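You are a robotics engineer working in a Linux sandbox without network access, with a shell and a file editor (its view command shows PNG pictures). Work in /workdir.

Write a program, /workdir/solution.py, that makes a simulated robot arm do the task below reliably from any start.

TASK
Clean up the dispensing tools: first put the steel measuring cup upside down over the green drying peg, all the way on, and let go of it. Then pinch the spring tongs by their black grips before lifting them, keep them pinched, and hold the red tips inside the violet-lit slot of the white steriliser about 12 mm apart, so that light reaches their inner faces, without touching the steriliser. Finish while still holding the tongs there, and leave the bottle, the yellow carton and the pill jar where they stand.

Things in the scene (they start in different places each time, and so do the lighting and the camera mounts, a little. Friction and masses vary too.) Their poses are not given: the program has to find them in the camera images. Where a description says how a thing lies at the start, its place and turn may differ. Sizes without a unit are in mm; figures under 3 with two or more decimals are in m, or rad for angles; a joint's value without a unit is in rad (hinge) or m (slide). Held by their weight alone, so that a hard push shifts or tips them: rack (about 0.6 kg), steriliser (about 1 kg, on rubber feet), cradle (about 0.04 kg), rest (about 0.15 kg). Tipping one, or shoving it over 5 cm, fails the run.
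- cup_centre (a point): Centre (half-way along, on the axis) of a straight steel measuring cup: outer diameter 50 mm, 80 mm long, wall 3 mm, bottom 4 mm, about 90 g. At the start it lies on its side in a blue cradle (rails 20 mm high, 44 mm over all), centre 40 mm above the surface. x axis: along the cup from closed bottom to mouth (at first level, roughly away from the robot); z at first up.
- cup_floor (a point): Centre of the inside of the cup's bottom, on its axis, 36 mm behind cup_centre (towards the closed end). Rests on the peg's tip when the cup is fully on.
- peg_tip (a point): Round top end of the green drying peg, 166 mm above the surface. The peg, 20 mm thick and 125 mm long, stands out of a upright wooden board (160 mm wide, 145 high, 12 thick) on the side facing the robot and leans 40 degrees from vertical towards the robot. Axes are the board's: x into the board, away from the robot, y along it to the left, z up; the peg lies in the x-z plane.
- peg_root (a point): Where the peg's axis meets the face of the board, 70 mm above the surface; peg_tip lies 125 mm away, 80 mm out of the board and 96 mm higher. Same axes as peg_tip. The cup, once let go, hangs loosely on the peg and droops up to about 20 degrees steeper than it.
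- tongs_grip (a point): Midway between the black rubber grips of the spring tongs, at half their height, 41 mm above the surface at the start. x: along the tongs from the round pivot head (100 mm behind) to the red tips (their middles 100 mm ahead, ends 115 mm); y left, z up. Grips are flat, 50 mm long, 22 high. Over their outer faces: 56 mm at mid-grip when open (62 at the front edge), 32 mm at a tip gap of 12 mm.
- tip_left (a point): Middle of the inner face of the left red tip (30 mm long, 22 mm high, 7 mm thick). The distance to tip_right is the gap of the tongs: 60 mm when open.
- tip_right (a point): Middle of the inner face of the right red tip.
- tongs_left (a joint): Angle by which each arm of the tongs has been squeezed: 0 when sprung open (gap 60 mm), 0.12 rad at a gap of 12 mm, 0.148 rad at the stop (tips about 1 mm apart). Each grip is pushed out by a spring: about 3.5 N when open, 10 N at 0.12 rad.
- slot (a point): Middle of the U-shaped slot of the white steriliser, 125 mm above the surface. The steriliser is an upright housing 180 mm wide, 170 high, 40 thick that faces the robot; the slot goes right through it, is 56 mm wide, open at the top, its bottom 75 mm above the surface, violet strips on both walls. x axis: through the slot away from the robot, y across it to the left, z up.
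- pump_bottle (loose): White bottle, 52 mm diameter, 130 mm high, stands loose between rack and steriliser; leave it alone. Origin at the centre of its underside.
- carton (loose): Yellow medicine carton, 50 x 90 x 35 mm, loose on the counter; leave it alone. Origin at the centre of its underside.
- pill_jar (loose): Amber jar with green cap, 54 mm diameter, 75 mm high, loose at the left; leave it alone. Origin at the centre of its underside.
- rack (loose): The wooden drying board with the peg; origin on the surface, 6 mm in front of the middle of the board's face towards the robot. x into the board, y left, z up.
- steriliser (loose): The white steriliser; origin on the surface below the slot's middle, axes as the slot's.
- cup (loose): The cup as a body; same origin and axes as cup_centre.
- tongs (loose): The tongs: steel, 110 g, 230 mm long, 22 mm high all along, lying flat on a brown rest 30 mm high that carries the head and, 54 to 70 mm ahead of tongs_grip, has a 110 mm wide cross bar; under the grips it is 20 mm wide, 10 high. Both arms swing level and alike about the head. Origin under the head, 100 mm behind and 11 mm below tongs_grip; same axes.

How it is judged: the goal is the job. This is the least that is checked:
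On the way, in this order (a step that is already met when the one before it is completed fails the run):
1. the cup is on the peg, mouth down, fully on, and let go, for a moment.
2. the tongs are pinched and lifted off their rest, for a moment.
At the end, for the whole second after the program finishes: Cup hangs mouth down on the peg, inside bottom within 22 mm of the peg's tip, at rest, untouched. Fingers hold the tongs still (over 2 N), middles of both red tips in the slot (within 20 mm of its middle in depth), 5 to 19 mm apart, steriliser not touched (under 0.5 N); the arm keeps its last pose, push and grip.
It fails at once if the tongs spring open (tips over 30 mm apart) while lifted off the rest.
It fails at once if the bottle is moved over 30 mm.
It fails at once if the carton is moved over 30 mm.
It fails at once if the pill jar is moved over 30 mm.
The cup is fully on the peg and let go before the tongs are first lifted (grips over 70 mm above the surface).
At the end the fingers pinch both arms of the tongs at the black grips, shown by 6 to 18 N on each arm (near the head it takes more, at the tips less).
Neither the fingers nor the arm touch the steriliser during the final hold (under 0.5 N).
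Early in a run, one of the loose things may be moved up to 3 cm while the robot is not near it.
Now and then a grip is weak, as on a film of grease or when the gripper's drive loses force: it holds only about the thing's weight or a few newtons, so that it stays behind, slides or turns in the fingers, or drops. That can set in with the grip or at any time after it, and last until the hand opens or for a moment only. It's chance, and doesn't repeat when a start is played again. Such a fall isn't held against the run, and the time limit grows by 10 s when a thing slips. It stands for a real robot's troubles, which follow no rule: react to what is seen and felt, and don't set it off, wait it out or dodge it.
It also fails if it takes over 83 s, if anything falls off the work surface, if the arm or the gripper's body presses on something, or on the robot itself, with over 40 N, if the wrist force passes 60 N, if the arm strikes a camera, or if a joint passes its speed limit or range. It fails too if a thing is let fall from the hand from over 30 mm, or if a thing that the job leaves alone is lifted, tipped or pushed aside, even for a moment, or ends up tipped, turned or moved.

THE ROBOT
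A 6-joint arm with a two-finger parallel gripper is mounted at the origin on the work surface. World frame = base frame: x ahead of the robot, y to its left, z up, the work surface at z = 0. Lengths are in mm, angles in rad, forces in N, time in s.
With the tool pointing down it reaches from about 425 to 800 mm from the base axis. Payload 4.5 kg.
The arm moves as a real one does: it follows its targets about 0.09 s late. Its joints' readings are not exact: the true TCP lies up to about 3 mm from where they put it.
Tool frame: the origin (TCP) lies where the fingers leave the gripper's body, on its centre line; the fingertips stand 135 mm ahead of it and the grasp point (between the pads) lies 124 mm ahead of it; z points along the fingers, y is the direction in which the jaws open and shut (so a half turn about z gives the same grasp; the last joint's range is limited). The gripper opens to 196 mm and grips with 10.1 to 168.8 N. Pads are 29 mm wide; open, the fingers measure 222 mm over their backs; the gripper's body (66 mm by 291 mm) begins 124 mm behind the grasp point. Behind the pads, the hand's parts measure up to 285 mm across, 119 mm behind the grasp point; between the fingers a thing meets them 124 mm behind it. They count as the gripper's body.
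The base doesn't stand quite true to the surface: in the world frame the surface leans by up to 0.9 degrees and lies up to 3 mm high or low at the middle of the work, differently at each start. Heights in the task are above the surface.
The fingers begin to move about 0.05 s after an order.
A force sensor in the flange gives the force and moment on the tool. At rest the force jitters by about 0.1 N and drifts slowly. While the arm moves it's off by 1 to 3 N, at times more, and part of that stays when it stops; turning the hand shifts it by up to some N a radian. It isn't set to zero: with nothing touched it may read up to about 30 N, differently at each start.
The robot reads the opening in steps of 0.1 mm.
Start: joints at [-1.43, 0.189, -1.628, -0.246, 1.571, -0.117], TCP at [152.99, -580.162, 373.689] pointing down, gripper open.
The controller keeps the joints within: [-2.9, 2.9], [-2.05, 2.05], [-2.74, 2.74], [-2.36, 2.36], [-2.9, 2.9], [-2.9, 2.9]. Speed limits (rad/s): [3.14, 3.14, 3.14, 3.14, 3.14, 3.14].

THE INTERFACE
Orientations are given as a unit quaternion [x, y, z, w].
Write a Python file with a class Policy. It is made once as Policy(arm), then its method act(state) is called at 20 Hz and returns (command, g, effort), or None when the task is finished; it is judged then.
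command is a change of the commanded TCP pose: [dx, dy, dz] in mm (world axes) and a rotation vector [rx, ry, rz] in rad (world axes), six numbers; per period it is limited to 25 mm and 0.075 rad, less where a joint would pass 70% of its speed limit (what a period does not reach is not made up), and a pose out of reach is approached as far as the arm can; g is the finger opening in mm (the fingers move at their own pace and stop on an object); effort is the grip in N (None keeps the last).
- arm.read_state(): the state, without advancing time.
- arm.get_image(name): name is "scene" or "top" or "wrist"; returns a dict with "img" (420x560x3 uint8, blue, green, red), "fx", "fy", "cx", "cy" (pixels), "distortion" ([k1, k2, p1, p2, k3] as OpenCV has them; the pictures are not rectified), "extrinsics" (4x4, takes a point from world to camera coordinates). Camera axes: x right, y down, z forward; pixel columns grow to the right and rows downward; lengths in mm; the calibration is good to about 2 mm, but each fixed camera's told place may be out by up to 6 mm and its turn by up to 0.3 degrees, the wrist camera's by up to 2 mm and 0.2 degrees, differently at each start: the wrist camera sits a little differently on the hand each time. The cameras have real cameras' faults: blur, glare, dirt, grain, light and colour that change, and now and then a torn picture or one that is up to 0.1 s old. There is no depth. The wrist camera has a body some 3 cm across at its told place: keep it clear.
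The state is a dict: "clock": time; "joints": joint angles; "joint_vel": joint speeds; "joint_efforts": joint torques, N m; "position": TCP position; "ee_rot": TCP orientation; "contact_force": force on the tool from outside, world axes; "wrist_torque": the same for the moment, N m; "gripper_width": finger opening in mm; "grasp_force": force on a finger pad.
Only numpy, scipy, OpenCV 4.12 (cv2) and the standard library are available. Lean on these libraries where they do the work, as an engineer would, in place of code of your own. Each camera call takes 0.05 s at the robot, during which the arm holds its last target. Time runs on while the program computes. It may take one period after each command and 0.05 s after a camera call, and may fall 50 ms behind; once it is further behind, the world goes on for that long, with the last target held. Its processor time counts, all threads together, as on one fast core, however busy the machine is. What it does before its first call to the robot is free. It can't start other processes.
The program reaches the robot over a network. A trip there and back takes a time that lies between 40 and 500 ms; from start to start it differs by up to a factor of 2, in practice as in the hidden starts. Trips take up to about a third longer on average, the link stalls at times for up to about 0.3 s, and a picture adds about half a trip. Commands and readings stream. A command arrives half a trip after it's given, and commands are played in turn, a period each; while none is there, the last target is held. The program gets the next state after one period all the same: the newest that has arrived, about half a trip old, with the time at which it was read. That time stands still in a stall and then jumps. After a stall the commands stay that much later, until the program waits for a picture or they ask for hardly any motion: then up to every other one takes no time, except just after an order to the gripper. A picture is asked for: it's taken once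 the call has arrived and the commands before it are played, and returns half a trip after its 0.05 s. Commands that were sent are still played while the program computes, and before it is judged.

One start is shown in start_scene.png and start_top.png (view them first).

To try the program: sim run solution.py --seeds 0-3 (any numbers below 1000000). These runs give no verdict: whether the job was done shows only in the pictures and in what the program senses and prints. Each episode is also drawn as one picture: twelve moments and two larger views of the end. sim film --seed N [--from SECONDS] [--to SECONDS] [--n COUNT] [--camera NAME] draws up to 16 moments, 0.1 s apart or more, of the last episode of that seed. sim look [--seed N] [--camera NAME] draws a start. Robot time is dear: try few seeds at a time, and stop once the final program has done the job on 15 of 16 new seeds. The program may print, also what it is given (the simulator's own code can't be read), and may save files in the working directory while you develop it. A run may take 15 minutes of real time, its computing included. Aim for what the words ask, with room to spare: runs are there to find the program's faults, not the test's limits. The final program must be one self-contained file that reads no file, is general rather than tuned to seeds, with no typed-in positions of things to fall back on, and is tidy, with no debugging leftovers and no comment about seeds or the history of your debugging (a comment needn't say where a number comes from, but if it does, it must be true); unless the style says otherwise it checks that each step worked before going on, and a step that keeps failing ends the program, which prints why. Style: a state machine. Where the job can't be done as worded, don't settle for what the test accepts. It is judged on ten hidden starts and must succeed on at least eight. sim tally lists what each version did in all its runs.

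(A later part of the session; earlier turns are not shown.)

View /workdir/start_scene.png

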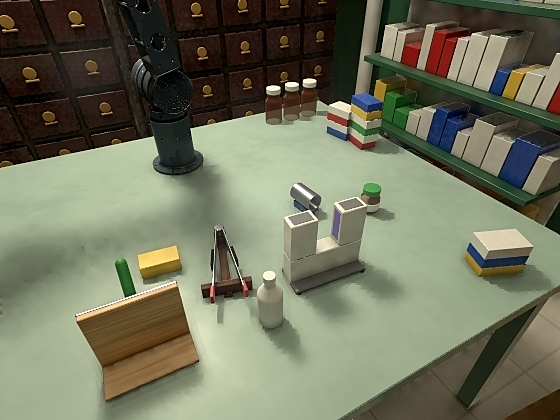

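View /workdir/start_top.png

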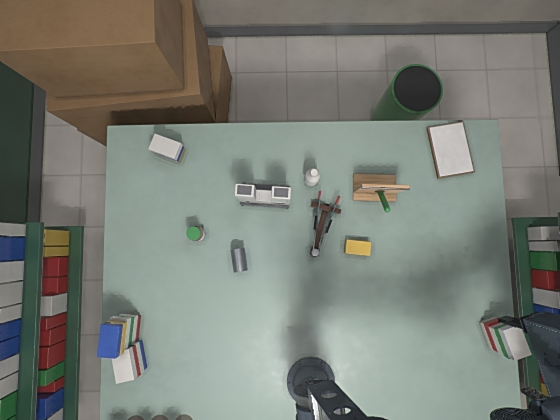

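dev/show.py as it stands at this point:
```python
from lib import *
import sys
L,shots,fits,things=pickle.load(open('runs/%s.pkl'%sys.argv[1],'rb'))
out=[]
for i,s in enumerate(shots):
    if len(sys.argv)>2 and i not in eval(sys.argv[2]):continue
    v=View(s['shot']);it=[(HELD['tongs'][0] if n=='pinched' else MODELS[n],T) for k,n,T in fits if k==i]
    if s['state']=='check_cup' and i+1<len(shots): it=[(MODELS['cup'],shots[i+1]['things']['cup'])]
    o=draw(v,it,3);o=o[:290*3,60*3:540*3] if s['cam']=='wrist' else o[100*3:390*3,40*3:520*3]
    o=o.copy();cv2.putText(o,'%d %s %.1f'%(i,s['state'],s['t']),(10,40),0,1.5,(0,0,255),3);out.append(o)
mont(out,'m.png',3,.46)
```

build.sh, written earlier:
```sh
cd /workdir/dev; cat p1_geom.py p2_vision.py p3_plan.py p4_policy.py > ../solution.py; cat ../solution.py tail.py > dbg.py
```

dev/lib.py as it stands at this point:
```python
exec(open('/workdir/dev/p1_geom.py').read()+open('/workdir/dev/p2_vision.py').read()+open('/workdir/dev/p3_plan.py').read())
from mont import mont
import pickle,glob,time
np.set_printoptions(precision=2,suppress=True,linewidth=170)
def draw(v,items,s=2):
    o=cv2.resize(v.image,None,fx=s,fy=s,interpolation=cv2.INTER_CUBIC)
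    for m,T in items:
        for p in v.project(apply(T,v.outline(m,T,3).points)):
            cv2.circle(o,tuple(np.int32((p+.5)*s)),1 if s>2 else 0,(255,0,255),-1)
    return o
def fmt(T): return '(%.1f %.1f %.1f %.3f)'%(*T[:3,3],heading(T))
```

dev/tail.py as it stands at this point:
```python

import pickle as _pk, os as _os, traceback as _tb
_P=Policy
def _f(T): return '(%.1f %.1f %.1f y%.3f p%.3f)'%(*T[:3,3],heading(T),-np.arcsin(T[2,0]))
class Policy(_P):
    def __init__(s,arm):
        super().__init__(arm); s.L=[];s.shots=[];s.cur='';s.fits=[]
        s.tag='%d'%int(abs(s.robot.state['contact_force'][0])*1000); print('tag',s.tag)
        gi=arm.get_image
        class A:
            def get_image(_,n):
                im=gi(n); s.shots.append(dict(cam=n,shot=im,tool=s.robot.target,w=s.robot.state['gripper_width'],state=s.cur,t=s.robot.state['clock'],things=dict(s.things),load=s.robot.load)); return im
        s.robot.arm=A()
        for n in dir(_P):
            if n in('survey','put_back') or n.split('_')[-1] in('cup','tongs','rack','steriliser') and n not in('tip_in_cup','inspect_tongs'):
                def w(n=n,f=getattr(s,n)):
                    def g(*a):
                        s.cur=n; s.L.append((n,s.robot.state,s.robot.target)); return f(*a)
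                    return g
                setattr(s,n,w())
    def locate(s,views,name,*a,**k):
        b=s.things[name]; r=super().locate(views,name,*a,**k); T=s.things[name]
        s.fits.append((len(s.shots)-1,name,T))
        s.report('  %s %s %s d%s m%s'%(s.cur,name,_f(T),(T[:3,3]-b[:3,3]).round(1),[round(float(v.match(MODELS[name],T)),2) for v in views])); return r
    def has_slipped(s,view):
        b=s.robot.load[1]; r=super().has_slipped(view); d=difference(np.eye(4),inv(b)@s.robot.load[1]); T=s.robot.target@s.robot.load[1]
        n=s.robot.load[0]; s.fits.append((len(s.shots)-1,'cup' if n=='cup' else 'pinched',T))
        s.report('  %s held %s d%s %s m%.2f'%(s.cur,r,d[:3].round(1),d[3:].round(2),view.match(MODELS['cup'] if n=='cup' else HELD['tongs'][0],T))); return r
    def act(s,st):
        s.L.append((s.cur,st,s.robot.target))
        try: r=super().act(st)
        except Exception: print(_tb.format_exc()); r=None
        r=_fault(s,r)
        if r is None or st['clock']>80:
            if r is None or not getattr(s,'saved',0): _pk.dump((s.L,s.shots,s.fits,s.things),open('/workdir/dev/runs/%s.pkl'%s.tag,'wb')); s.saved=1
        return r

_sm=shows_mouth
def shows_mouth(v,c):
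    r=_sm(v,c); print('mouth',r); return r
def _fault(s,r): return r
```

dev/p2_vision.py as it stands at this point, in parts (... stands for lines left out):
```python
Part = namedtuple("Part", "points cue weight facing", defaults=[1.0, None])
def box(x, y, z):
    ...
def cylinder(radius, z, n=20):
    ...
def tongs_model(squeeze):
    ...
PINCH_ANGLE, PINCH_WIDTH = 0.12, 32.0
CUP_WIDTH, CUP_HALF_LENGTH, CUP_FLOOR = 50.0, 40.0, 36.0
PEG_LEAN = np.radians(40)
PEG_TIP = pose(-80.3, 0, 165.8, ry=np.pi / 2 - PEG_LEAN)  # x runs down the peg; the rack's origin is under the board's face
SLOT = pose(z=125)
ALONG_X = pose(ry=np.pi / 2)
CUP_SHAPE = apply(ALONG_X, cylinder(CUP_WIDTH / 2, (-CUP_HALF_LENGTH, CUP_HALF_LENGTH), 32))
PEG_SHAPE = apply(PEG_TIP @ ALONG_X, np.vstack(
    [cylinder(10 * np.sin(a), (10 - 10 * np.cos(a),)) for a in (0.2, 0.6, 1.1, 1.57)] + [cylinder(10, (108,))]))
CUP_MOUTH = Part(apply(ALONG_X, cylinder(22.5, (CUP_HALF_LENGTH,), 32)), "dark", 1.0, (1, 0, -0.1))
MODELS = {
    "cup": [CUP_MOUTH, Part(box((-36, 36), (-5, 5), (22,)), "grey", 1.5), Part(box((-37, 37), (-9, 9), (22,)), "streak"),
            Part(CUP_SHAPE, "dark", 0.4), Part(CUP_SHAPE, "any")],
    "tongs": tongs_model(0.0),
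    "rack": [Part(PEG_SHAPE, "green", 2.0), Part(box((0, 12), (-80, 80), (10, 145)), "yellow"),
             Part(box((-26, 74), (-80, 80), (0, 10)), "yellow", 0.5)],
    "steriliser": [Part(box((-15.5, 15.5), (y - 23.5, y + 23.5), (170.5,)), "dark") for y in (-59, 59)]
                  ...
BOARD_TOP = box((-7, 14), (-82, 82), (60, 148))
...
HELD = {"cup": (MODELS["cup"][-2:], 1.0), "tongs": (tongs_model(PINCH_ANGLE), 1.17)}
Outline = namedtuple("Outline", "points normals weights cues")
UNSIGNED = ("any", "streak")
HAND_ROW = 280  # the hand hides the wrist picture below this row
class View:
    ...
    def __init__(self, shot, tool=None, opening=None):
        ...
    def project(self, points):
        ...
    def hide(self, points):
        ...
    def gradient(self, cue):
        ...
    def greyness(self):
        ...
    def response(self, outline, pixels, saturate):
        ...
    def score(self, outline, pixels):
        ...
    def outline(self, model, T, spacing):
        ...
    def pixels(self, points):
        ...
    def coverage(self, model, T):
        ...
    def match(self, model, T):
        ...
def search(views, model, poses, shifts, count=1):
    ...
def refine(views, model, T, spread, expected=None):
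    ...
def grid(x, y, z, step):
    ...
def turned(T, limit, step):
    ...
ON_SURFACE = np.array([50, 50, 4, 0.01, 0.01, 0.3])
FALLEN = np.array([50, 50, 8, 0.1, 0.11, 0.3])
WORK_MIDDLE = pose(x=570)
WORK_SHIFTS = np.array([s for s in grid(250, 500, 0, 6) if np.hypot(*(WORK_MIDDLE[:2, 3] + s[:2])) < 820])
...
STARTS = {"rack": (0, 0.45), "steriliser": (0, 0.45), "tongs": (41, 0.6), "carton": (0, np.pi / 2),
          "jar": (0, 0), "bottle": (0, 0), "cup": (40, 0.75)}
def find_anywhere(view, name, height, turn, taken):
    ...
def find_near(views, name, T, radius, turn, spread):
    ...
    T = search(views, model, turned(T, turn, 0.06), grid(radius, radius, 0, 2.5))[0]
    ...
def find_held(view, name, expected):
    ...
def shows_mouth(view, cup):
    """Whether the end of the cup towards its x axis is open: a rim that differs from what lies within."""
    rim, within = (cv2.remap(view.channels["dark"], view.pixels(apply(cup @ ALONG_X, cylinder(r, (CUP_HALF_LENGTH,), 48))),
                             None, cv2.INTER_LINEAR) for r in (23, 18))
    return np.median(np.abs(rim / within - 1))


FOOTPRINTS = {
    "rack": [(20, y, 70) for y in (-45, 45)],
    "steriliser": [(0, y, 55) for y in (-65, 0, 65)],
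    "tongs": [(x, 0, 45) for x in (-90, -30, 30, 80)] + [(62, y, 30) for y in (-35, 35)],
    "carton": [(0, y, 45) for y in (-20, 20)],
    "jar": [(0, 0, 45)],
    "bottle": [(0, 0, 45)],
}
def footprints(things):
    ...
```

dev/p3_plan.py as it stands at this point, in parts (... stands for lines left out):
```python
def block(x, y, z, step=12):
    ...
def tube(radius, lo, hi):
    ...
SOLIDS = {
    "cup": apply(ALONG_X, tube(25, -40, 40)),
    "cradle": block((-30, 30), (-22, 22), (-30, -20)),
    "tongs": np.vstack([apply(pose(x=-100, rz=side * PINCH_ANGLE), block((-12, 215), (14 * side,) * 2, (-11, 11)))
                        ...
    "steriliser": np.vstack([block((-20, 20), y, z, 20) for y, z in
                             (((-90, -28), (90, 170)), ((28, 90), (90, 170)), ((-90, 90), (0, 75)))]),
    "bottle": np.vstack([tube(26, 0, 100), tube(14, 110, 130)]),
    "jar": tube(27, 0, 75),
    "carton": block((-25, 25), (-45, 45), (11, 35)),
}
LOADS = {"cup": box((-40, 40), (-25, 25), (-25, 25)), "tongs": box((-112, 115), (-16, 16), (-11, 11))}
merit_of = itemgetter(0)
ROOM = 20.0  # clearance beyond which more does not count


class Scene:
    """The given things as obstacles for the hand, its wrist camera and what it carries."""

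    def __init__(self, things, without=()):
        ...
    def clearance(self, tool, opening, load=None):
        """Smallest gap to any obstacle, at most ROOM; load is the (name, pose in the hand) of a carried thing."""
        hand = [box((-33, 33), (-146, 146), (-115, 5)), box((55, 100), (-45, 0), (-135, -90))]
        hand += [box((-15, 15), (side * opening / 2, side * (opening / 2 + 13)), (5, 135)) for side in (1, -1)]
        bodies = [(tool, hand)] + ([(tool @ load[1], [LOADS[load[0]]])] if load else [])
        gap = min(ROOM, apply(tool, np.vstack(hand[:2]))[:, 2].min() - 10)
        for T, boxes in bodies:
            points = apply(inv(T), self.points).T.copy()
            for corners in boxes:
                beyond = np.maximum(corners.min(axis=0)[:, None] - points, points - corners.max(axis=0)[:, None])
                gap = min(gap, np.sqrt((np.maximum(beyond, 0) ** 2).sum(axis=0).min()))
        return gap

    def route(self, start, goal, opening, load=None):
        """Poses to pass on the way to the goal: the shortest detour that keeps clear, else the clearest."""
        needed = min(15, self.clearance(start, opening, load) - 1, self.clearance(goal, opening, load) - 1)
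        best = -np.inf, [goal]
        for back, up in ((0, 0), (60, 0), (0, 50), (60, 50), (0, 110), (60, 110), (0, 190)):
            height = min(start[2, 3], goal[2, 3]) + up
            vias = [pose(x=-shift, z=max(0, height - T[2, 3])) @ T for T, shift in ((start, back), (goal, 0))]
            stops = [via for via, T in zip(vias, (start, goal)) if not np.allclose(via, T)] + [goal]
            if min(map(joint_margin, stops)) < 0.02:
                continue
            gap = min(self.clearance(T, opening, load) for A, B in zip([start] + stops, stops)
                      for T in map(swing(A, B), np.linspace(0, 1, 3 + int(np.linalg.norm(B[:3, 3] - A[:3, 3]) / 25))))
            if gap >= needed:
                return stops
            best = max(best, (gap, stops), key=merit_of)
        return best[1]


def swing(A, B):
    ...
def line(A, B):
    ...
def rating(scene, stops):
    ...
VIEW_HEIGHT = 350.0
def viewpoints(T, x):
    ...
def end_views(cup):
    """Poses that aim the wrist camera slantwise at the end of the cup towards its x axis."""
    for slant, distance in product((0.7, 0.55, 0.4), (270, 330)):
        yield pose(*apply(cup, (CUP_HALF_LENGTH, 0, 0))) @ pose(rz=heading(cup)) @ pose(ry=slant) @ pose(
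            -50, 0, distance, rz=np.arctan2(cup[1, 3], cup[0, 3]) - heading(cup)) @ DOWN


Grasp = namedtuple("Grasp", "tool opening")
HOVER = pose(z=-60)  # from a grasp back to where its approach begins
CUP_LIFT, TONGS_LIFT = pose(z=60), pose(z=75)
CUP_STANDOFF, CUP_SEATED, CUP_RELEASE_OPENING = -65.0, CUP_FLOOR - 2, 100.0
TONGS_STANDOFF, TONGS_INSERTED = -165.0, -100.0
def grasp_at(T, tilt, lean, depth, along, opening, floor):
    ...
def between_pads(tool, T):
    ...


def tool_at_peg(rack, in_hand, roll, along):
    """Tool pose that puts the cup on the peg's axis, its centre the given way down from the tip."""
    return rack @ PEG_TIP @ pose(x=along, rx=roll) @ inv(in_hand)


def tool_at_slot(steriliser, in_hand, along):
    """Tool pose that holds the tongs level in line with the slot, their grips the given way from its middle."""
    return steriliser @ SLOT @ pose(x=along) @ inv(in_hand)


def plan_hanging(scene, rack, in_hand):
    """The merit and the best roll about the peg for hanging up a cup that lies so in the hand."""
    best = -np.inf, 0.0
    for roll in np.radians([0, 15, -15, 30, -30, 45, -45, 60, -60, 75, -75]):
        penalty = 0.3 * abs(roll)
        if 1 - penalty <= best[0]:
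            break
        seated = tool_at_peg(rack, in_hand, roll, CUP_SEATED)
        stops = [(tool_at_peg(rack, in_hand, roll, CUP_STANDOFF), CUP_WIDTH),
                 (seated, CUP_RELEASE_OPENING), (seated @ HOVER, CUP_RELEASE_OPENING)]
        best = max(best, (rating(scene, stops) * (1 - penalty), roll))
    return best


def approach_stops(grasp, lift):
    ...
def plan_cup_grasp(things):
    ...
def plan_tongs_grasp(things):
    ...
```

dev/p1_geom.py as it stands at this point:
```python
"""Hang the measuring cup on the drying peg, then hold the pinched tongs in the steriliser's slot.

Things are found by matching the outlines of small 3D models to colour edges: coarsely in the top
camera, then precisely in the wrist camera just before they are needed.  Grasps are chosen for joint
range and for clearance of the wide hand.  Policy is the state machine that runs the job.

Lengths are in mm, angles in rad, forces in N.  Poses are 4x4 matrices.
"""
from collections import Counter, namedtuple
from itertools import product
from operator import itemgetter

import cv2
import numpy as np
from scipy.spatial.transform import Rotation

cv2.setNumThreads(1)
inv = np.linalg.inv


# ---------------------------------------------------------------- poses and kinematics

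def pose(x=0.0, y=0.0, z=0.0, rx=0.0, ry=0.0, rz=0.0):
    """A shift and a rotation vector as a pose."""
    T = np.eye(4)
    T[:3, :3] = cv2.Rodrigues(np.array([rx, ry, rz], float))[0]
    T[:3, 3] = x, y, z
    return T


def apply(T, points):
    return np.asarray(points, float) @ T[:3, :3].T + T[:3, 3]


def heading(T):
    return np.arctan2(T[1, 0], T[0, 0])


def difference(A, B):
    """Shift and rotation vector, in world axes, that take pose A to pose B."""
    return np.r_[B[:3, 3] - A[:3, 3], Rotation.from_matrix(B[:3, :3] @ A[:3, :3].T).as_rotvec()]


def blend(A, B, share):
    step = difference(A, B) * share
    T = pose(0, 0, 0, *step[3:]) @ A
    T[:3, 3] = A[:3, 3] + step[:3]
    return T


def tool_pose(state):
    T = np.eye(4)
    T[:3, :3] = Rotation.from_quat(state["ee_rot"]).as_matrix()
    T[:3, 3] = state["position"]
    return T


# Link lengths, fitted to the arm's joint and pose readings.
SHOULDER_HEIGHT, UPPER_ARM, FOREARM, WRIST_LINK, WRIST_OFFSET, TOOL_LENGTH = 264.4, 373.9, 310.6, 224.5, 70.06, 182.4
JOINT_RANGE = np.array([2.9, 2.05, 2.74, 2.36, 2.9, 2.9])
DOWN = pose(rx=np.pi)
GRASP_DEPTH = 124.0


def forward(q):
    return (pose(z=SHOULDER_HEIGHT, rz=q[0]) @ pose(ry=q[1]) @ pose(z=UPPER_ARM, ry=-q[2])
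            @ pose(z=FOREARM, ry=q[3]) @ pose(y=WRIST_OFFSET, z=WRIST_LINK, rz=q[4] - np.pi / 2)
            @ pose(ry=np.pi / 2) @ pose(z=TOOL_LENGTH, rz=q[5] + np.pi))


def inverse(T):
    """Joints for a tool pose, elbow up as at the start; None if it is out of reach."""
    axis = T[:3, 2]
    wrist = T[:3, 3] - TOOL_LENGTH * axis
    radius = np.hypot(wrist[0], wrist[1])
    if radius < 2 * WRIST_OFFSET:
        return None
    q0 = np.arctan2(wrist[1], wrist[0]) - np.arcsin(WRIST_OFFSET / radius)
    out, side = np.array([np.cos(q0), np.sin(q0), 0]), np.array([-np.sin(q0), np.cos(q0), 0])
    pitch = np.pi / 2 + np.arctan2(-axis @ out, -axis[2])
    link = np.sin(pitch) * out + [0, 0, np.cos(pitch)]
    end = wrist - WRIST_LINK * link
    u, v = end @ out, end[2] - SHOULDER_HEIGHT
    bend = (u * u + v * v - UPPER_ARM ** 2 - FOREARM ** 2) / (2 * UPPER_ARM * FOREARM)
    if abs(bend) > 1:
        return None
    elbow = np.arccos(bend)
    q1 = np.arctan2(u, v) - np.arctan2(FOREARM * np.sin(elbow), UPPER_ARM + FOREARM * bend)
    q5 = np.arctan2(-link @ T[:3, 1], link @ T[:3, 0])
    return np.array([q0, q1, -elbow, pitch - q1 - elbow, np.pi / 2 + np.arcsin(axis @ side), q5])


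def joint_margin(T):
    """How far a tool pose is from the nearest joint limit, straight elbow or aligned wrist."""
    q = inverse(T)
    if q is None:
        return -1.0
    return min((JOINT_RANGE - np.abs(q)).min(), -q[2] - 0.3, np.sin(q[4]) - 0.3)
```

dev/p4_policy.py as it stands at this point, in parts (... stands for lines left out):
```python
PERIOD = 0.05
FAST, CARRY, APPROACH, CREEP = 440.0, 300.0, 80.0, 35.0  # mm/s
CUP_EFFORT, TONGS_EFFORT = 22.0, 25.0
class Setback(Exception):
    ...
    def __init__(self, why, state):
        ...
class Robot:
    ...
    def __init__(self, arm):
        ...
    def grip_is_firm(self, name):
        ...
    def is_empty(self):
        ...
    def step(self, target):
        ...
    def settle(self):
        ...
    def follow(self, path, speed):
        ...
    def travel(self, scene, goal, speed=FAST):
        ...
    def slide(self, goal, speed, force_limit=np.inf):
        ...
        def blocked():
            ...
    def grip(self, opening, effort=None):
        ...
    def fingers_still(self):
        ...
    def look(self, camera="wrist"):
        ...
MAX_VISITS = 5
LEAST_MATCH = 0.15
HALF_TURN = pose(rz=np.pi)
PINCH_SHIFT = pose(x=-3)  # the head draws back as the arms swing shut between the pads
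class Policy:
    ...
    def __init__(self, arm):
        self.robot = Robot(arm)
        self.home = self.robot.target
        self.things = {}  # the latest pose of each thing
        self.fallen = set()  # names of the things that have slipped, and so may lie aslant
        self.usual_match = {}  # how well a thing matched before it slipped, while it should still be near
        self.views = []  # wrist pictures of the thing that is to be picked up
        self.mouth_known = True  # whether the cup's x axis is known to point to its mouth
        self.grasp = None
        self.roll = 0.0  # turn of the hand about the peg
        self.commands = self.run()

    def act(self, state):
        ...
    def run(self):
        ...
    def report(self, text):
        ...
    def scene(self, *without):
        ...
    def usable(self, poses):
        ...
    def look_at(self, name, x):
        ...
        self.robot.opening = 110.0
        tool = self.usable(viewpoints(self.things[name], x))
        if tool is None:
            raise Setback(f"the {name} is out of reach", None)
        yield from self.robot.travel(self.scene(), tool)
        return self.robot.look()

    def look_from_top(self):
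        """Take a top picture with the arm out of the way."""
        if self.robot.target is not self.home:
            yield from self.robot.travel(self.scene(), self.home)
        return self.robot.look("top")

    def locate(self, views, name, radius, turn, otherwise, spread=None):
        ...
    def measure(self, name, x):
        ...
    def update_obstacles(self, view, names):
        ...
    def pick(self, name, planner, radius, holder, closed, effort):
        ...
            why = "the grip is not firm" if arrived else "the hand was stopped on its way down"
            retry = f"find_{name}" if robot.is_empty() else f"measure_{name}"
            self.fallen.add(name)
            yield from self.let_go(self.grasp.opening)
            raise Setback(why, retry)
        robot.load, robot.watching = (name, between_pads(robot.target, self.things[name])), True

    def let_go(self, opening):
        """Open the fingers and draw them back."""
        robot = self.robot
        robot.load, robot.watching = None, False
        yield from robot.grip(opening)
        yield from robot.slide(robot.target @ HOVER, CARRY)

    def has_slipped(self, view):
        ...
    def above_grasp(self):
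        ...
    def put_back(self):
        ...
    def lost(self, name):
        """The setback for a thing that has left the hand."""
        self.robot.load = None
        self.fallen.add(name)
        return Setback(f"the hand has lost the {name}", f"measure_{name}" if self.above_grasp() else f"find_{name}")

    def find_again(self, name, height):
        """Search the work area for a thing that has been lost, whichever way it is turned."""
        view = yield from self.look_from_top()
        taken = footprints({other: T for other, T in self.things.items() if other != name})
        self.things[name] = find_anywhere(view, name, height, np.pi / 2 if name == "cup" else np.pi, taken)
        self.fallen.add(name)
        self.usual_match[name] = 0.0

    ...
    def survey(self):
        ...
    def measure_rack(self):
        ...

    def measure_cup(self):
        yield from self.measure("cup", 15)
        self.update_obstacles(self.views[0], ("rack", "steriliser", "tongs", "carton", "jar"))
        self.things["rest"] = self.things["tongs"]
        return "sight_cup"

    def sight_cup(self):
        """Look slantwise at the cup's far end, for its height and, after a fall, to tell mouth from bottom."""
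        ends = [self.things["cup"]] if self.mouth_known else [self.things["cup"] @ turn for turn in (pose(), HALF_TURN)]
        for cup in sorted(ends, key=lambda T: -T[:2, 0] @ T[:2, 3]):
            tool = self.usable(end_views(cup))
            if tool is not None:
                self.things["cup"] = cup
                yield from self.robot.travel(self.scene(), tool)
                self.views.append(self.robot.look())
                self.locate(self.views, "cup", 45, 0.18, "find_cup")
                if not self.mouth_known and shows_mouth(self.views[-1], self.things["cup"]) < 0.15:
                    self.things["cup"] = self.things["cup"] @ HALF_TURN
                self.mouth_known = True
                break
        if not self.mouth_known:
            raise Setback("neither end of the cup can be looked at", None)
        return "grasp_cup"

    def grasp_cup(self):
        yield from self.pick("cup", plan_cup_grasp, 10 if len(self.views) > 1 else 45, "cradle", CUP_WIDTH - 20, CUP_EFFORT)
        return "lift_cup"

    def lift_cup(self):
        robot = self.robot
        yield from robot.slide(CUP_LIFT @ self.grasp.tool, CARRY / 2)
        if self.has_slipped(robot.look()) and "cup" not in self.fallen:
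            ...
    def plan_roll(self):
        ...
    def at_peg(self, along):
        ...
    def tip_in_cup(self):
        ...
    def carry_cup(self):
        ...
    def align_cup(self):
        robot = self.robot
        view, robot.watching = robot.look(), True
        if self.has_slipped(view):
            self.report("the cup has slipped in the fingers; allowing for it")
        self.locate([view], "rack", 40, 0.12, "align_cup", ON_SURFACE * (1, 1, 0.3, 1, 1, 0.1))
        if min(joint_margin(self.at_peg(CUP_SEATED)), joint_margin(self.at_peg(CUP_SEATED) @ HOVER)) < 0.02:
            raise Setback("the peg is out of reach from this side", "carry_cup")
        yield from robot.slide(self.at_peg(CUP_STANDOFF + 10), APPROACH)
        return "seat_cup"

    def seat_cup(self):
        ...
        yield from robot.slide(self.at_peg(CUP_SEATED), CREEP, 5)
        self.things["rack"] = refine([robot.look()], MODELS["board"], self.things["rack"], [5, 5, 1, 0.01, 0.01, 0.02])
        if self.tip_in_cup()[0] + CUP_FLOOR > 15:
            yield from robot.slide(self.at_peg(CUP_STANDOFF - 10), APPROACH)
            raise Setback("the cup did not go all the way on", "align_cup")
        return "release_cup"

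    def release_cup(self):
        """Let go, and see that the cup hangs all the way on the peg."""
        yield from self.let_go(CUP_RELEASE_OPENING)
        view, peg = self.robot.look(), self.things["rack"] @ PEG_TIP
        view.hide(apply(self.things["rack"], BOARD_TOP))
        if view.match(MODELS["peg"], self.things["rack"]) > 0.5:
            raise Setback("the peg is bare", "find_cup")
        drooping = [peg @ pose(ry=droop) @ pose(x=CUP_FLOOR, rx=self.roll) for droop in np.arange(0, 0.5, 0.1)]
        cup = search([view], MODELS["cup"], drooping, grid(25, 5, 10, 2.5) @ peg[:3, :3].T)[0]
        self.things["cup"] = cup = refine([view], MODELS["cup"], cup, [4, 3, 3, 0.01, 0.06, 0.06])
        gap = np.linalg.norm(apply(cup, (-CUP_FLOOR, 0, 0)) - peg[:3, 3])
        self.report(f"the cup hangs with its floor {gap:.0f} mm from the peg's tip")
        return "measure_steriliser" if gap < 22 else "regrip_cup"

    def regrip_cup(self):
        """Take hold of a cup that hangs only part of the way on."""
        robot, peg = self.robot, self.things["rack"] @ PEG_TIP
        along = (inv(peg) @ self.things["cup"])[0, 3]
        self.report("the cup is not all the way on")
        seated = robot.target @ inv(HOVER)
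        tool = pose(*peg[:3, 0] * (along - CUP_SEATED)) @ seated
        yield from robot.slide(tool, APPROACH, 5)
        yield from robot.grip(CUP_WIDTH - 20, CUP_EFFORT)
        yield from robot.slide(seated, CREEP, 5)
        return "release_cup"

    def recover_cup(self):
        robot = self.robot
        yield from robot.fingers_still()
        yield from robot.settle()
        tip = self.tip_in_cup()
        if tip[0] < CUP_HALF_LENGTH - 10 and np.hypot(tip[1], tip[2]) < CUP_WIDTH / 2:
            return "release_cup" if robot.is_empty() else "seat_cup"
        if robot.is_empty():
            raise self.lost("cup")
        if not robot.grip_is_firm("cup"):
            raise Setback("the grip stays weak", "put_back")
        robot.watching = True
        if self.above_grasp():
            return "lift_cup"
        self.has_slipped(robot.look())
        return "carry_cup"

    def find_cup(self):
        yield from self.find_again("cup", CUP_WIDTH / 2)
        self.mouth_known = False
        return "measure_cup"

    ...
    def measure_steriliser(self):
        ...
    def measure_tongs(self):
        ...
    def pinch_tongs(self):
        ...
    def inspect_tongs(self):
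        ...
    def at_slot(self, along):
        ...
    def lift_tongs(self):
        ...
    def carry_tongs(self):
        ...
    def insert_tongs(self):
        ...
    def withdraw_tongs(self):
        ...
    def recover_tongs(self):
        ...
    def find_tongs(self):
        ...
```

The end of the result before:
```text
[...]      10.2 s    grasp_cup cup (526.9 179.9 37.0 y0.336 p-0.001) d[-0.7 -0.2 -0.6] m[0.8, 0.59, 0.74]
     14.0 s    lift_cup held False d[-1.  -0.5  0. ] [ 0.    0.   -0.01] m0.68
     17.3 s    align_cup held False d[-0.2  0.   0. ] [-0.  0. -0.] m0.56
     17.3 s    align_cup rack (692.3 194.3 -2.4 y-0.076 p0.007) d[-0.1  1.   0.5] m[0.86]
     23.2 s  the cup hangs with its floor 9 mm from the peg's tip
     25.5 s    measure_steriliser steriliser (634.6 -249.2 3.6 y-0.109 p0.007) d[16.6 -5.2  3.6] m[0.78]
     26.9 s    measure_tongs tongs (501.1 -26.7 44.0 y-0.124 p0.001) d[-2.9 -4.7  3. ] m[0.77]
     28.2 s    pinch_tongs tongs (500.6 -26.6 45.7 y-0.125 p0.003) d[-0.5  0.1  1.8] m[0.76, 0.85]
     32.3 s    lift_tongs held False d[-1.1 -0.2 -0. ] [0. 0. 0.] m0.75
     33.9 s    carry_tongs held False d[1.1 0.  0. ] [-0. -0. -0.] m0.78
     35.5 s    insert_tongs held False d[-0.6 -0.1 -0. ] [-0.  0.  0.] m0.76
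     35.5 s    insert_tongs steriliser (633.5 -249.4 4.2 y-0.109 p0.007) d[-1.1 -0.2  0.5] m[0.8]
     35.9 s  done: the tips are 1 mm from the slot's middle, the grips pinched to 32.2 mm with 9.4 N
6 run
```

```bash
cd /workdir/dev; cat > t_mouth.py <<'E'
from lib import *
out=[];M=[];B=[]
def feat(v,cup):
    def ring(r,ch='dark'): return cv2.remap(v.channels[ch], v.pixels(apply(cup @ ALONG_X, cylinder(r, (40,), 48))),None, cv2.INTER_LINEAR)[:,0]
    d=np.array([ring(r) for r in (8,13,17,19)])
    return np.array([shows_mouth(v,cup),np.median(np.abs(ring(22.5)/ring(18)-1)),np.mean(np.abs(ring(21.5)/ring(18)-1)),d.std()/-d.mean()])
def crop(v,T,t):
    c=v.project(apply(T,(20*t,0,0))).astype(int);o=cv2.copyMakeBorder(draw(v,[(MODELS['cup'][-1:],T)],2),120,120,120,120,0);return o[c[1]*2:c[1]*2+240,c[0]*2:c[0]*2+240]
for f in sorted(glob.glob('runs/*.pkl')):
    L,shots,fits,things=pickle.load(open(f,'rb'))
    for k,s in enumerate(shots):
        if s['state'] in('sight_cup','orient_cup') and '9414' not in f:
            v=View(s['shot'],s['tool'],s['w']);T=[x for x in fits if x[0]==k]
            if T: T=T[0][2];M.append(feat(v,T));out.append(crop(v,T,1))
        if s['state'] in('measure_tongs','measure_steriliser') and s['cam']=='wrist':
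            v=View(s['shot'],s['tool'],s['w']);T=s['things']['cup']
            if v.coverage(MODELS['cup'],T)>.95:
                T=refine([v],MODELS['cup'][-2:],search([v],MODELS['cup'][-2:],[T@pose(ry=a) for a in(-.1,0,.1)],grid(6,6,6,1.5))[0],[3,3,3,.05,.05,.05])@pose(rz=np.pi);B.append(feat(v,T));out.append(crop(v,T,1))
print(np.array(M));print(np.array(B));mont(out,'m2.png',8)
E
python3 t_mouth.py; python3 show.py 15768 "[6,7,8,9,10,11]"
```

View /workdir/dev/m.png

View /workdir/dev/m2.png

```text
[[0.38 0.29 0.65 0.61]
 [2.11 1.7   inf 1.24]
 [0.26 0.26 0.25 0.26]
 [0.21 0.21 0.21 0.25]
 [0.09 0.09 0.18 0.63]
 [0.1  0.1  0.07 0.08]
 [0.19 0.21 0.39 0.32]
 [0.92 0.85 0.96 0.43]]
[[0.05 0.04 0.04 0.08]
 [0.05 0.05 0.06 0.04]
 [0.17 0.12 0.1  0.14]
 [0.04 0.03 0.03 0.1 ]
 [0.07 0.05 0.04 0.17]
 [0.05 0.06 0.05 0.11]
 [0.15 0.08 0.08 0.09]
 [0.04 0.03 0.03 0.08]]
<string>:396: RuntimeWarning: divide by zero encountered in divide
/workdir/dev/t_mouth.py:6: RuntimeWarning: divide by zero encountered in divide
  return np.array([shows_mouth(v,cup),np.median(np.abs(ring(22.5)/ring(18)-1)),np.mean(np.abs(ring(21.5)/ring(18)-1)),d.std()/-d.mean()])
```

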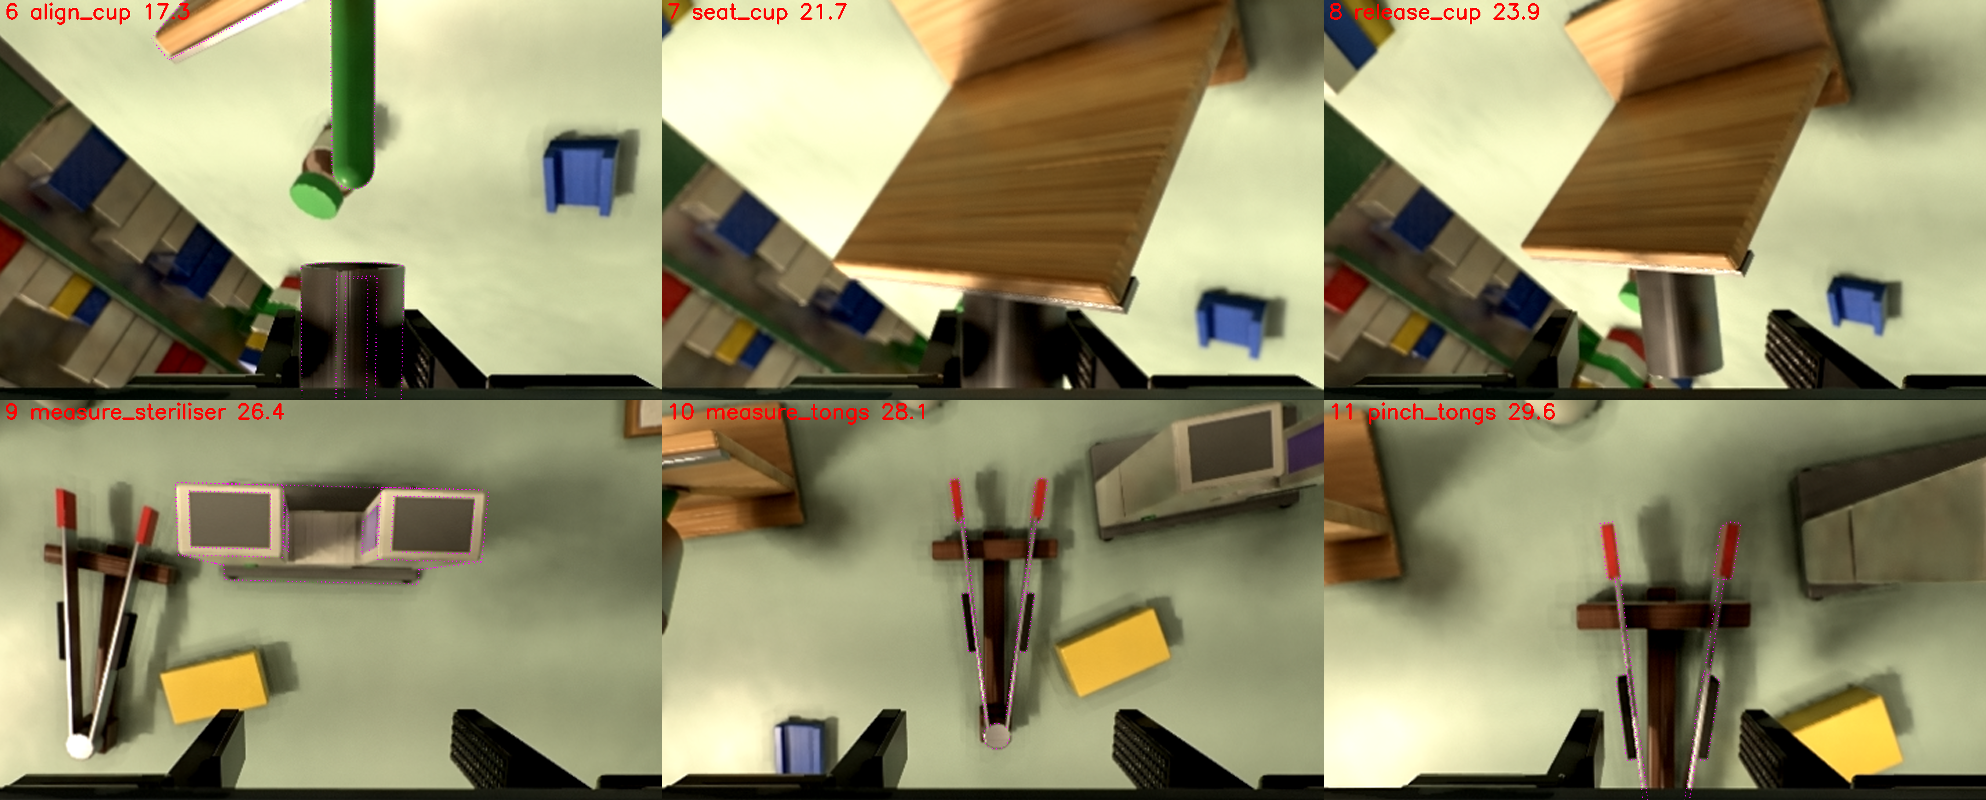

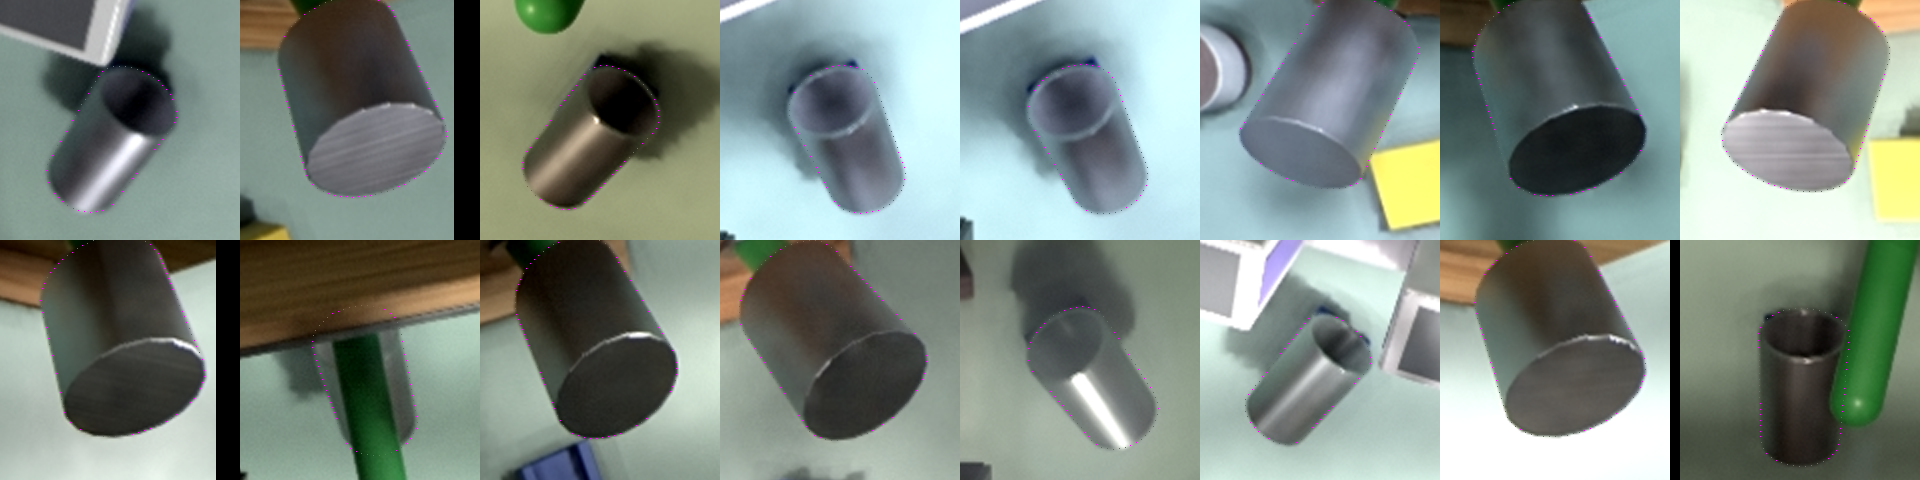

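```bash
cd /workdir/dev; python3 - <<'E'
def sub(s,a,b):
    assert a in s,a
    return s.replace(a,b)
s=open('p2_vision.py').read()
a=s.index("def shows_mouth");b=s.index("FOOTPRINTS =")
s=s[:a]+'''def end_relief(view, cup):
    """How unevenly the cup's end towards its x axis is shaded: little for the flat bottom, much for the mouth."""
    disc = np.vstack([cylinder(radius, (CUP_HALF_LENGTH,), 32) for radius in (6, 11, 15, 18, 21)])
    light = -cv2.remap(view.channels["dark"], view.pixels(apply(cup @ ALONG_X, disc)), None, cv2.INTER_LINEAR)[:, 0]
    even = disc @ np.linalg.lstsq(disc, light, rcond=None)[0]
    return np.abs(light - even).mean() / (light.mean() + 0.05)


'''+s[b:]
open('p2_vision.py','w').write(s)
s=open('p3_plan.py').read()
s=sub(s,'''    def route(self''','''    def in_sight(self, tool, point):
        """Whether the wrist camera has a free view of the point and its near surroundings."""
        ray = np.linspace(apply(tool, WRIST_CAMERA), point, 25)[:-3]
        return cdist(ray, self.points).min() > 18

    def route(self''')
s=sub(s,"merit_of = ","WRIST_CAMERA = np.array([77, -22, -111])  # in the tool frame\nmerit_of = ")
s=sub(s,"box((55, 100), (-45, 0), (-135, -90))","WRIST_CAMERA + box(*[(-22, 22)] * 3)")
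s=sub(s,"(0.7, 0.55, 0.4), (270, 330)","(0.7, 0.55, 0.4, 0.3), (270, 330)")
s=sub(s,'''(seated @ HOVER, CUP_RELEASE_OPENING)]''','''(retreat_from_peg(rack, seated), CUP_RELEASE_OPENING)]''')
s=sub(s,'''def tool_at_slot''','''def retreat_from_peg(rack, tool):
    """Back from the cup and a little up the peg, from where the wrist camera sees the cup's bottom edge."""
    return pose(*-20 * (rack @ PEG_TIP)[:3, 0]) @ tool @ HOVER


def tool_at_slot''')
open('p3_plan.py','w').write(s)
s=open('p1_geom.py').read();s=sub(s,"from scipy.spatial.transform","from scipy.spatial.distance import cdist\nfrom scipy.spatial.transform");open('p1_geom.py','w').write(s)
s=open('p4_policy.py').read()
a=s.index("    def sight_cup");b=s.index("    def grasp_cup")
s=s[:a]+'''    def sight_cup(self):
        """Look slantwise at an end of the cup, for its height and, after a fall, to tell mouth from bottom."""
        known, scene = self.fall_heading is None, self.scene("cup", "cradle")
        ends = [self.things["cup"] @ turn for turn in ([pose()] if known else [pose(), HALF_TURN])]
        for cup in sorted(ends, key=lambda T: -T[:2, 0] @ T[:2, 3]):
            tool = self.usable(T for T in end_views(cup) if scene.in_sight(T, apply(cup, (CUP_HALF_LENGTH, 0, 0))))
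            if tool is not None:
                self.things["cup"] = cup
                yield from self.robot.travel(self.scene(), tool)
                self.views.append(self.robot.look())
                self.locate(self.views, "cup", 45, 0.18, "find_cup")
                break
        if not known:
            # A cup seldom turns end for end as it falls; it takes clearer evidence to believe that it has.
            cup = self.things["cup"]
            alike = np.cos(heading(cup) - self.fall_heading)
            is_mouth = alike > 0 if tool is None else end_relief(self.views[-1], cup) > 0.065 - 0.025 * alike
            self.things["cup"], self.fall_heading = cup if is_mouth else cup @ HALF_TURN, None
        return "grasp_cup"

'''+s[b:]
s=sub(s,"        self.mouth_known = True  # whether the cup's x axis is known to point to its mouth\n","        self.fall_heading = None  # the cup's heading before a fall, while it is not known which end is its mouth\n")
s=sub(s,'''        yield from self.find_again("cup", CUP_WIDTH / 2)
        self.mouth_known = False
''','''        if self.fall_heading is None:
            self.fall_heading = heading(self.things["cup"])
        yield from self.find_again("cup", CUP_WIDTH / 2)
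''')
s=sub(s,'''        self.robot.load = None
        self.fallen.add(name)
        return Setback(f"the hand has lost the {name}", f"measure_{name}" if self.above_grasp() else f"find_{name}")''','''        robot, stayed = self.robot, self.above_grasp()
        if not stayed:
            self.things[name] = robot.target @ robot.load[1]
        robot.load = None
        self.fallen.add(name)
        return Setback(f"the hand has lost the {name}", f"measure_{name}" if stayed else f"find_{name}")''')
s=sub(s,'''    def look_from_top(self):''','''    def look_from_top(self, *without):''')
s=sub(s,"travel(self.scene(), self.home)","travel(self.scene(*without), self.home)")
s=sub(s,"view = yield from self.look_from_top()\n        taken","view = yield from self.look_from_top(name)\n        taken")
s=sub(s,'''    def let_go(self, opening):''','''    def let_go(self, opening, retreat=None):''')
s=sub(s,"yield from robot.slide(robot.target @ HOVER, CARRY)","yield from robot.slide(robot.target @ HOVER if retreat is None else retreat, CARRY)")
s=sub(s,'''        if min(joint_margin(self.at_peg(CUP_SEATED)), joint_margin(self.at_peg(CUP_SEATED) @ HOVER)) < 0.02:''','''        seated = self.at_peg(CUP_SEATED)
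        if min(joint_margin(seated), joint_margin(retreat_from_peg(self.things["rack"], seated))) < 0.02:''')
a=s.index("    def release_cup");b=s.index("    def recover_cup")
s=s[:a]+'''    def release_cup(self):
        """Let go, and see that the cup hangs all the way on the peg."""
        rack, released = self.things["rack"], self.robot.target
        peg = rack @ PEG_TIP
        yield from self.let_go(CUP_RELEASE_OPENING, retreat_from_peg(rack, released))
        view = self.robot.look()
        view.hide(apply(rack, BOARD_TOP))
        if view.match(MODELS["peg"], rack) > 0.5:
            self.things["cup"] = peg
            raise Setback("the peg is bare", "find_cup")
        drooping = [peg @ pose(ry=droop) @ pose(x=CUP_FLOOR, rx=self.roll) for droop in np.arange(0, 0.5, 0.1)]
        cup = search([view], MODELS["cup"], drooping, grid(25, 5, 10, 2.5) @ peg[:3, :3].T)[0]
        self.things["cup"] = cup = refine([view], MODELS["cup"], cup, [4, 3, 3, 0.01, 0.06, 0.06])
        gap = -apply(inv(peg) @ cup, (-CUP_FLOOR, 0, 0))[0]
        if gap > 12:
            self.grasp = Grasp(pose(*-min(gap, 25) * peg[:3, 0]) @ released, CUP_RELEASE_OPENING)
            raise Setback(f"the cup hangs {gap:.0f} mm short", "regrip_cup")
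        self.report(f"the cup hangs on the peg, its floor {max(gap, 0):.0f} mm from the tip along the peg")
        return "measure_steriliser"

    def regrip_cup(self):
        """Take hold of a cup that hangs only part of the way on, and push it further."""
        robot, peg = self.robot, self.things["rack"] @ PEG_TIP
        gap = CUP_FLOOR - (inv(peg) @ self.things["cup"])[0, 3]
        yield from robot.slide(self.grasp.tool, APPROACH, 5)
        yield from robot.grip(CUP_WIDTH - 20, CUP_EFFORT)
        yield from robot.slide(pose(*min(gap, 25) * peg[:3, 0]) @ robot.target, CREEP, 4)
        return "release_cup"

'''+s[b:]
open('p4_policy.py','w').write(s)
s=open('tail.py').read().replace("shows_mouth","end_relief");open('tail.py','w').write(s)
E
sed -i 's/return np.array(\[shows_mouth.*/return round(float(end_relief(v,cup)),3)/; s/print(np.array(M));print(np.array(B))/print(M);print(B)/' t_mouth.py; python3 t_mouth.py
cat > fault.py <<'E'

_st={}
def _fault(s,r):
    if r is None: return r
    for key,(state,n,mode) in enumerate(FAULTS):
        d=_st.setdefault(key,dict(n=0,left=None))
        if s.cur==state and d['left'] is None:
            d['n']+=1
            if d['n']==n: d['left']=10 if mode=='drop' else 400; d['o']=s.robot.opening; print('FAULT',state,mode,s.robot.state['clock'])
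        if d['left']:
            d['left']-=1
            if s.robot.opening!=d['o']: d['left']=0; continue
            r=(r[0],70 if mode=='drop' else 38,r[2])
    return r
E
cat > mk.sh <<'E'
cd /workdir/dev; sh build.sh; (cat dbg.py; echo "FAULTS=$1"; cat fault.py) > flt.py
E
sh mk.sh "[('carry_cup',28,'drop'),('carry_tongs',16,'drop')]"; cd ..;  sim run dev/flt.py --seeds 22-24 | grep -v "printed"
```

```text
[0.445, 0.577, 0.22, 0.209, 0.366, 0.058, 0.213, 0.185]
[0.032, 0.017, 0.07, 0.027, 0.053, 0.037, 0.046, 0.025]
seed 22: ran (67.44 s, 4.28 s of it while the program computed)
  peaks (forces smoothed over 0.04 s; joint_speed as a share of its limit): {'wrist_N': 8.78, 'joint_speed': 0.56}
    tag 5186
      2.9 s    measure_rack rack (683.3 -178.2 -0.9 y0.071 p0.002) d[ 1.3  1.8 -0.9] m[0.87]
      3.8 s    measure_cup cup (512.4 -180.9 39.1 y0.061 p0.001) d[ 4.4 -2.9 -0.9] m[0.71]
      5.8 s    grasp_cup cup (511.0 -181.0 33.5 y0.064 p0.000) d[-1.4 -0.1 -5.7] m[0.7, 0.69]
      9.8 s    lift_cup held False d[-1.  -0.8  0. ] [-0.   -0.   -0.01] m0.74
    FAULT carry_cup drop 11.375
     11.6 s  carry_cup: the grip on the cup gave way
     12.0 s  recover_cup: the grip stays weak
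     16.7 s    measure_cup cup (509.6 -145.0 33.5 y-0.032 p0.001) d[-1.4 36.  -0. ] m[0.17]
     16.7 s  measure_cup: the cup did not stay at this place
     21.4 s    measure_cup cup (584.6 -496.5 24.5 y0.321 p0.000) d[ 4.6 -6.5 -0.5] m[0.7]
     23.2 s    sight_cup cup (585.3 -495.4 26.5 y0.320 p0.002) d[0.7 1.2 2. ] m[0.7, 0.68]
    mouth 0.23484411589842716
     25.2 s    grasp_cup cup (583.3 -495.7 22.8 y0.321 p-0.056) d[-2.  -0.4 -3.7] m[0.69, 0.66, 0.7]
     30.0 s    lift_cup held False d[-0.2 -0.3 -0. ] [-0.  0. -0.] m0.78
     32.9 s    align_cup held False d[-0.5 -0.2 -0. ] [-0.  0.  0.] m0.70
     32.9 s    align_cup rack (673.2 -166.3 -2.8 y0.071 p-0.002) d[-10.2  12.1  -0.2] m[0.88]
     38.8 s  the cup hangs on the peg, its floor 0 mm from the tip along the peg
     40.4 s    measure_steriliser steriliser (655.9 160.5 -2.8 y0.110 p0.002) d[-0.1  4.5 -2.8] m[0.86]
     41.8 s    measure_tongs tongs (518.9 -32.1 40.6 y-0.086 p0.002) d[1.1 1.8 0.1] m[0.79]
     43.1 s    pinch_tongs tongs (518.4 -32.2 40.7 y-0.087 p0.004) d[-0.4 -0.1  0.1] m[0.8, 0.84]
     47.1 s    lift_tongs held False d[-1.  -0.4 -0. ] [-0.  0.  0.] m0.78
    FAULT carry_tongs drop 48.2333
     48.4 s  carry_tongs: the grip on the tongs gave way
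     49.5 s  recover_tongs: the hand has lost the tongs
     55.7 s    measure_tongs tongs (509.0 138.2 20.9 y0.193 p0.002) d[-1.   2.2 -0.1] m[0.71]
     57.1 s    pinch_tongs tongs (511.9 138.7 35.1 y0.191 p0.239) d[ 2.9  0.6 14.2] m[0.83, 0.78]
     62.4 s    lift_tongs held False d[ 0.2 -0.2 -0. ] [-0.01 -0.   -0.  ] m0.77
     63.6 s    carry_tongs held False d[ 0.8 -0.4 -0. ] [-0. -0.  0.] m0.76
     65.5 s    insert_tongs held False d[-0.7 -0.  -0. ] [-0.    0.    0.01] m0.76
     65.5 s    insert_tongs steriliser (655.3 160.2 -2.5 y0.110 p-0.001) d[-0.6 -0.4  0.3] m[0.83]
     66.0 s  done: the tips are 1 mm from the slot's middle, the grips pinched to 32.2 mm with 9.5 N
seed 23: ran (46.72 s, 3.73 s of it while the program computed)
  peaks (forces smoothed over 0.04 s; joint_speed as a share of its limit): {'wrist_N': 8.71, 'joint_speed': 0.56}
    tag 16364
      3.8 s    measure_rack rack (656.7 185.9 0.9 y-0.166 p-0.002) d[-3.3  5.9  0.9] m[0.88]
      5.6 s    measure_cup cup (519.5 -192.2 40.3 y-0.164 p-0.000) d[-0.5  1.8  0.3] m[0.52]
      7.3 s    sight_cup cup (520.2 -191.9 42.9 y-0.163 p-0.001) d[0.7 0.4 2.5] m[0.53, 0.65]
      9.8 s    grasp_cup cup (519.0 -191.9 40.9 y-0.163 p-0.002) d[-1.2 -0.1 -2. ] m[0.52, 0.65, 0.39]
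     13.8 s    lift_cup held False d[-0.6 -0.5  0. ] [-0.  0.  0.] m0.32
    FAULT carry_cup drop 15.525
     15.7 s  carry_cup: the grip on the cup gave way
     16.2 s  recover_cup: the grip stays weak
     20.9 s    measure_cup cup (578.4 -159.2 40.9 y0.207 p-0.002) d[59.4 32.7  0. ] m[0.18]
     20.9 s  measure_cup: the cup did not stay at this place
     25.8 s    measure_cup cup (663.1 -263.4 24.9 y1.485 p0.000) d[ 15.1 -51.4  -0.1] m[0.25]
     27.7 s    sight_cup cup (707.3 -218.3 12.8 y-1.648 p0.293) d[ 44.2  45.  -12.1] m[0.19, 0.32]
    mouth 0.13186035571116025
     27.7 s  grasp_cup: no grasp is both clear and in reach
     33.0 s    measure_cup cup (573.8 -39.6 25.0 y-0.177 p-0.000) d[-50.2 -35.6  -0. ] m[0.26]
     34.5 s    sight_cup cup (550.0 -23.6 33.3 y-0.186 p-0.001) d[-23.8  16.    8.3] m[0.39, 0.28]
    mouth 0.17780090178900446
     34.5 s  grasp_cup: no grasp is both clear and in reach
     40.5 s    measure_cup cup (573.6 -40.3 25.0 y-0.180 p-0.000) d[-50.4 -38.3   0. ] m[0.27]
     42.0 s    sight_cup cup (549.4 -23.8 30.2 y-0.201 p0.015) d[-24.2  16.5   5.2] m[0.39, 0.27]
    mouth 0.18717850042265238
     42.0 s  grasp_cup: no grasp is both clear and in reach
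     44.8 s  giving up: measure_cup keeps failing
seed 24: ran (54.65 s, 3.04 s of it while the program computed)
  peaks (forces smoothed over 0.04 s; joint_speed as a share of its limit): {'wrist_N': 8.9, 'joint_speed': 0.56}
    tag 2332
      3.1 s    measure_rack rack (700.5 -165.2 1.2 y0.117 p-0.004) d[ 8.5 -7.2  1.2] m[0.82]
      4.7 s    measure_cup cup (518.6 192.2 39.5 y0.196 p0.000) d[ 6.6 -5.8 -0.5] m[0.32]
      6.1 s    sight_cup cup (517.6 191.9 35.2 y0.191 p-0.000) d[-1.  -0.4 -4.3] m[0.32, 0.3]
      8.6 s    grasp_cup cup (517.1 191.4 35.0 y0.191 p-0.001) d[-0.5 -0.4 -0.2] m[0.32, 0.3, 0.21]
     12.1 s    lift_cup held False d[-1.   0.4 -0. ] [-0.    0.    0.01] m0.17
    FAULT carry_cup drop 13.8083
     14.0 s  carry_cup: the grip on the cup gave way
     14.5 s  recover_cup: the grip stays weak
     20.0 s  measure_cup: the cup cannot be seen at the expected place
     26.0 s    measure_cup cup (429.7 11.2 24.7 y-1.429 p-0.000) d[  9.7 -12.8  -0.3] m[0.39]
     27.9 s    sight_cup cup (429.8 13.4 27.0 y-1.403 p-0.133) d[0.  2.2 2.4] m[0.43, 0.2]
    mouth 0.1801688811502371
     31.1 s    grasp_cup cup (430.1 12.5 31.2 y-1.405 p-0.141) d[ 0.3 -0.9  4.2] m[0.43, 0.19, 0.38]
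     36.7 s    lift_cup held True d[-21.2   0.3 -14.8] [-0.   -0.2   0.01] m0.44
     40.5 s    align_cup held True d[15.5  0.2 -3.4] [0.   0.42 0.  ] m0.43
     40.5 s  the cup has slipped in the fingers; allowing for it
     40.5 s    align_cup rack (722.0 -164.7 0.9 y0.105 p0.000) d[21.4  0.6 -0.3] m[0.83]
     48.5 s  the cup hangs on the peg, its floor 0 mm from the tip along the peg
     50.2 s  measure_steriliser: the steriliser cannot be seen at the expected place
     50.9 s  measure_steriliser: the steriliser cannot be seen at the expected place
     51.6 s  measure_steriliser: the steriliser cannot be seen at the expected place
     52.3 s  measure_steriliser: the steriliser cannot be seen at the expected place
     53.0 s  measure_steriliser: the steriliser cannot be seen at the expected place
     53.0 s  giving up: measure_steriliser keeps failing
seed 22 drawn, picture: /workdir/pics/film_38_22.png
seed 23 drawn, picture: /workdir/pics/film_38_23.png
seed 24 drawn, picture: /workdir/pics/film_38_24.png
3 run
```

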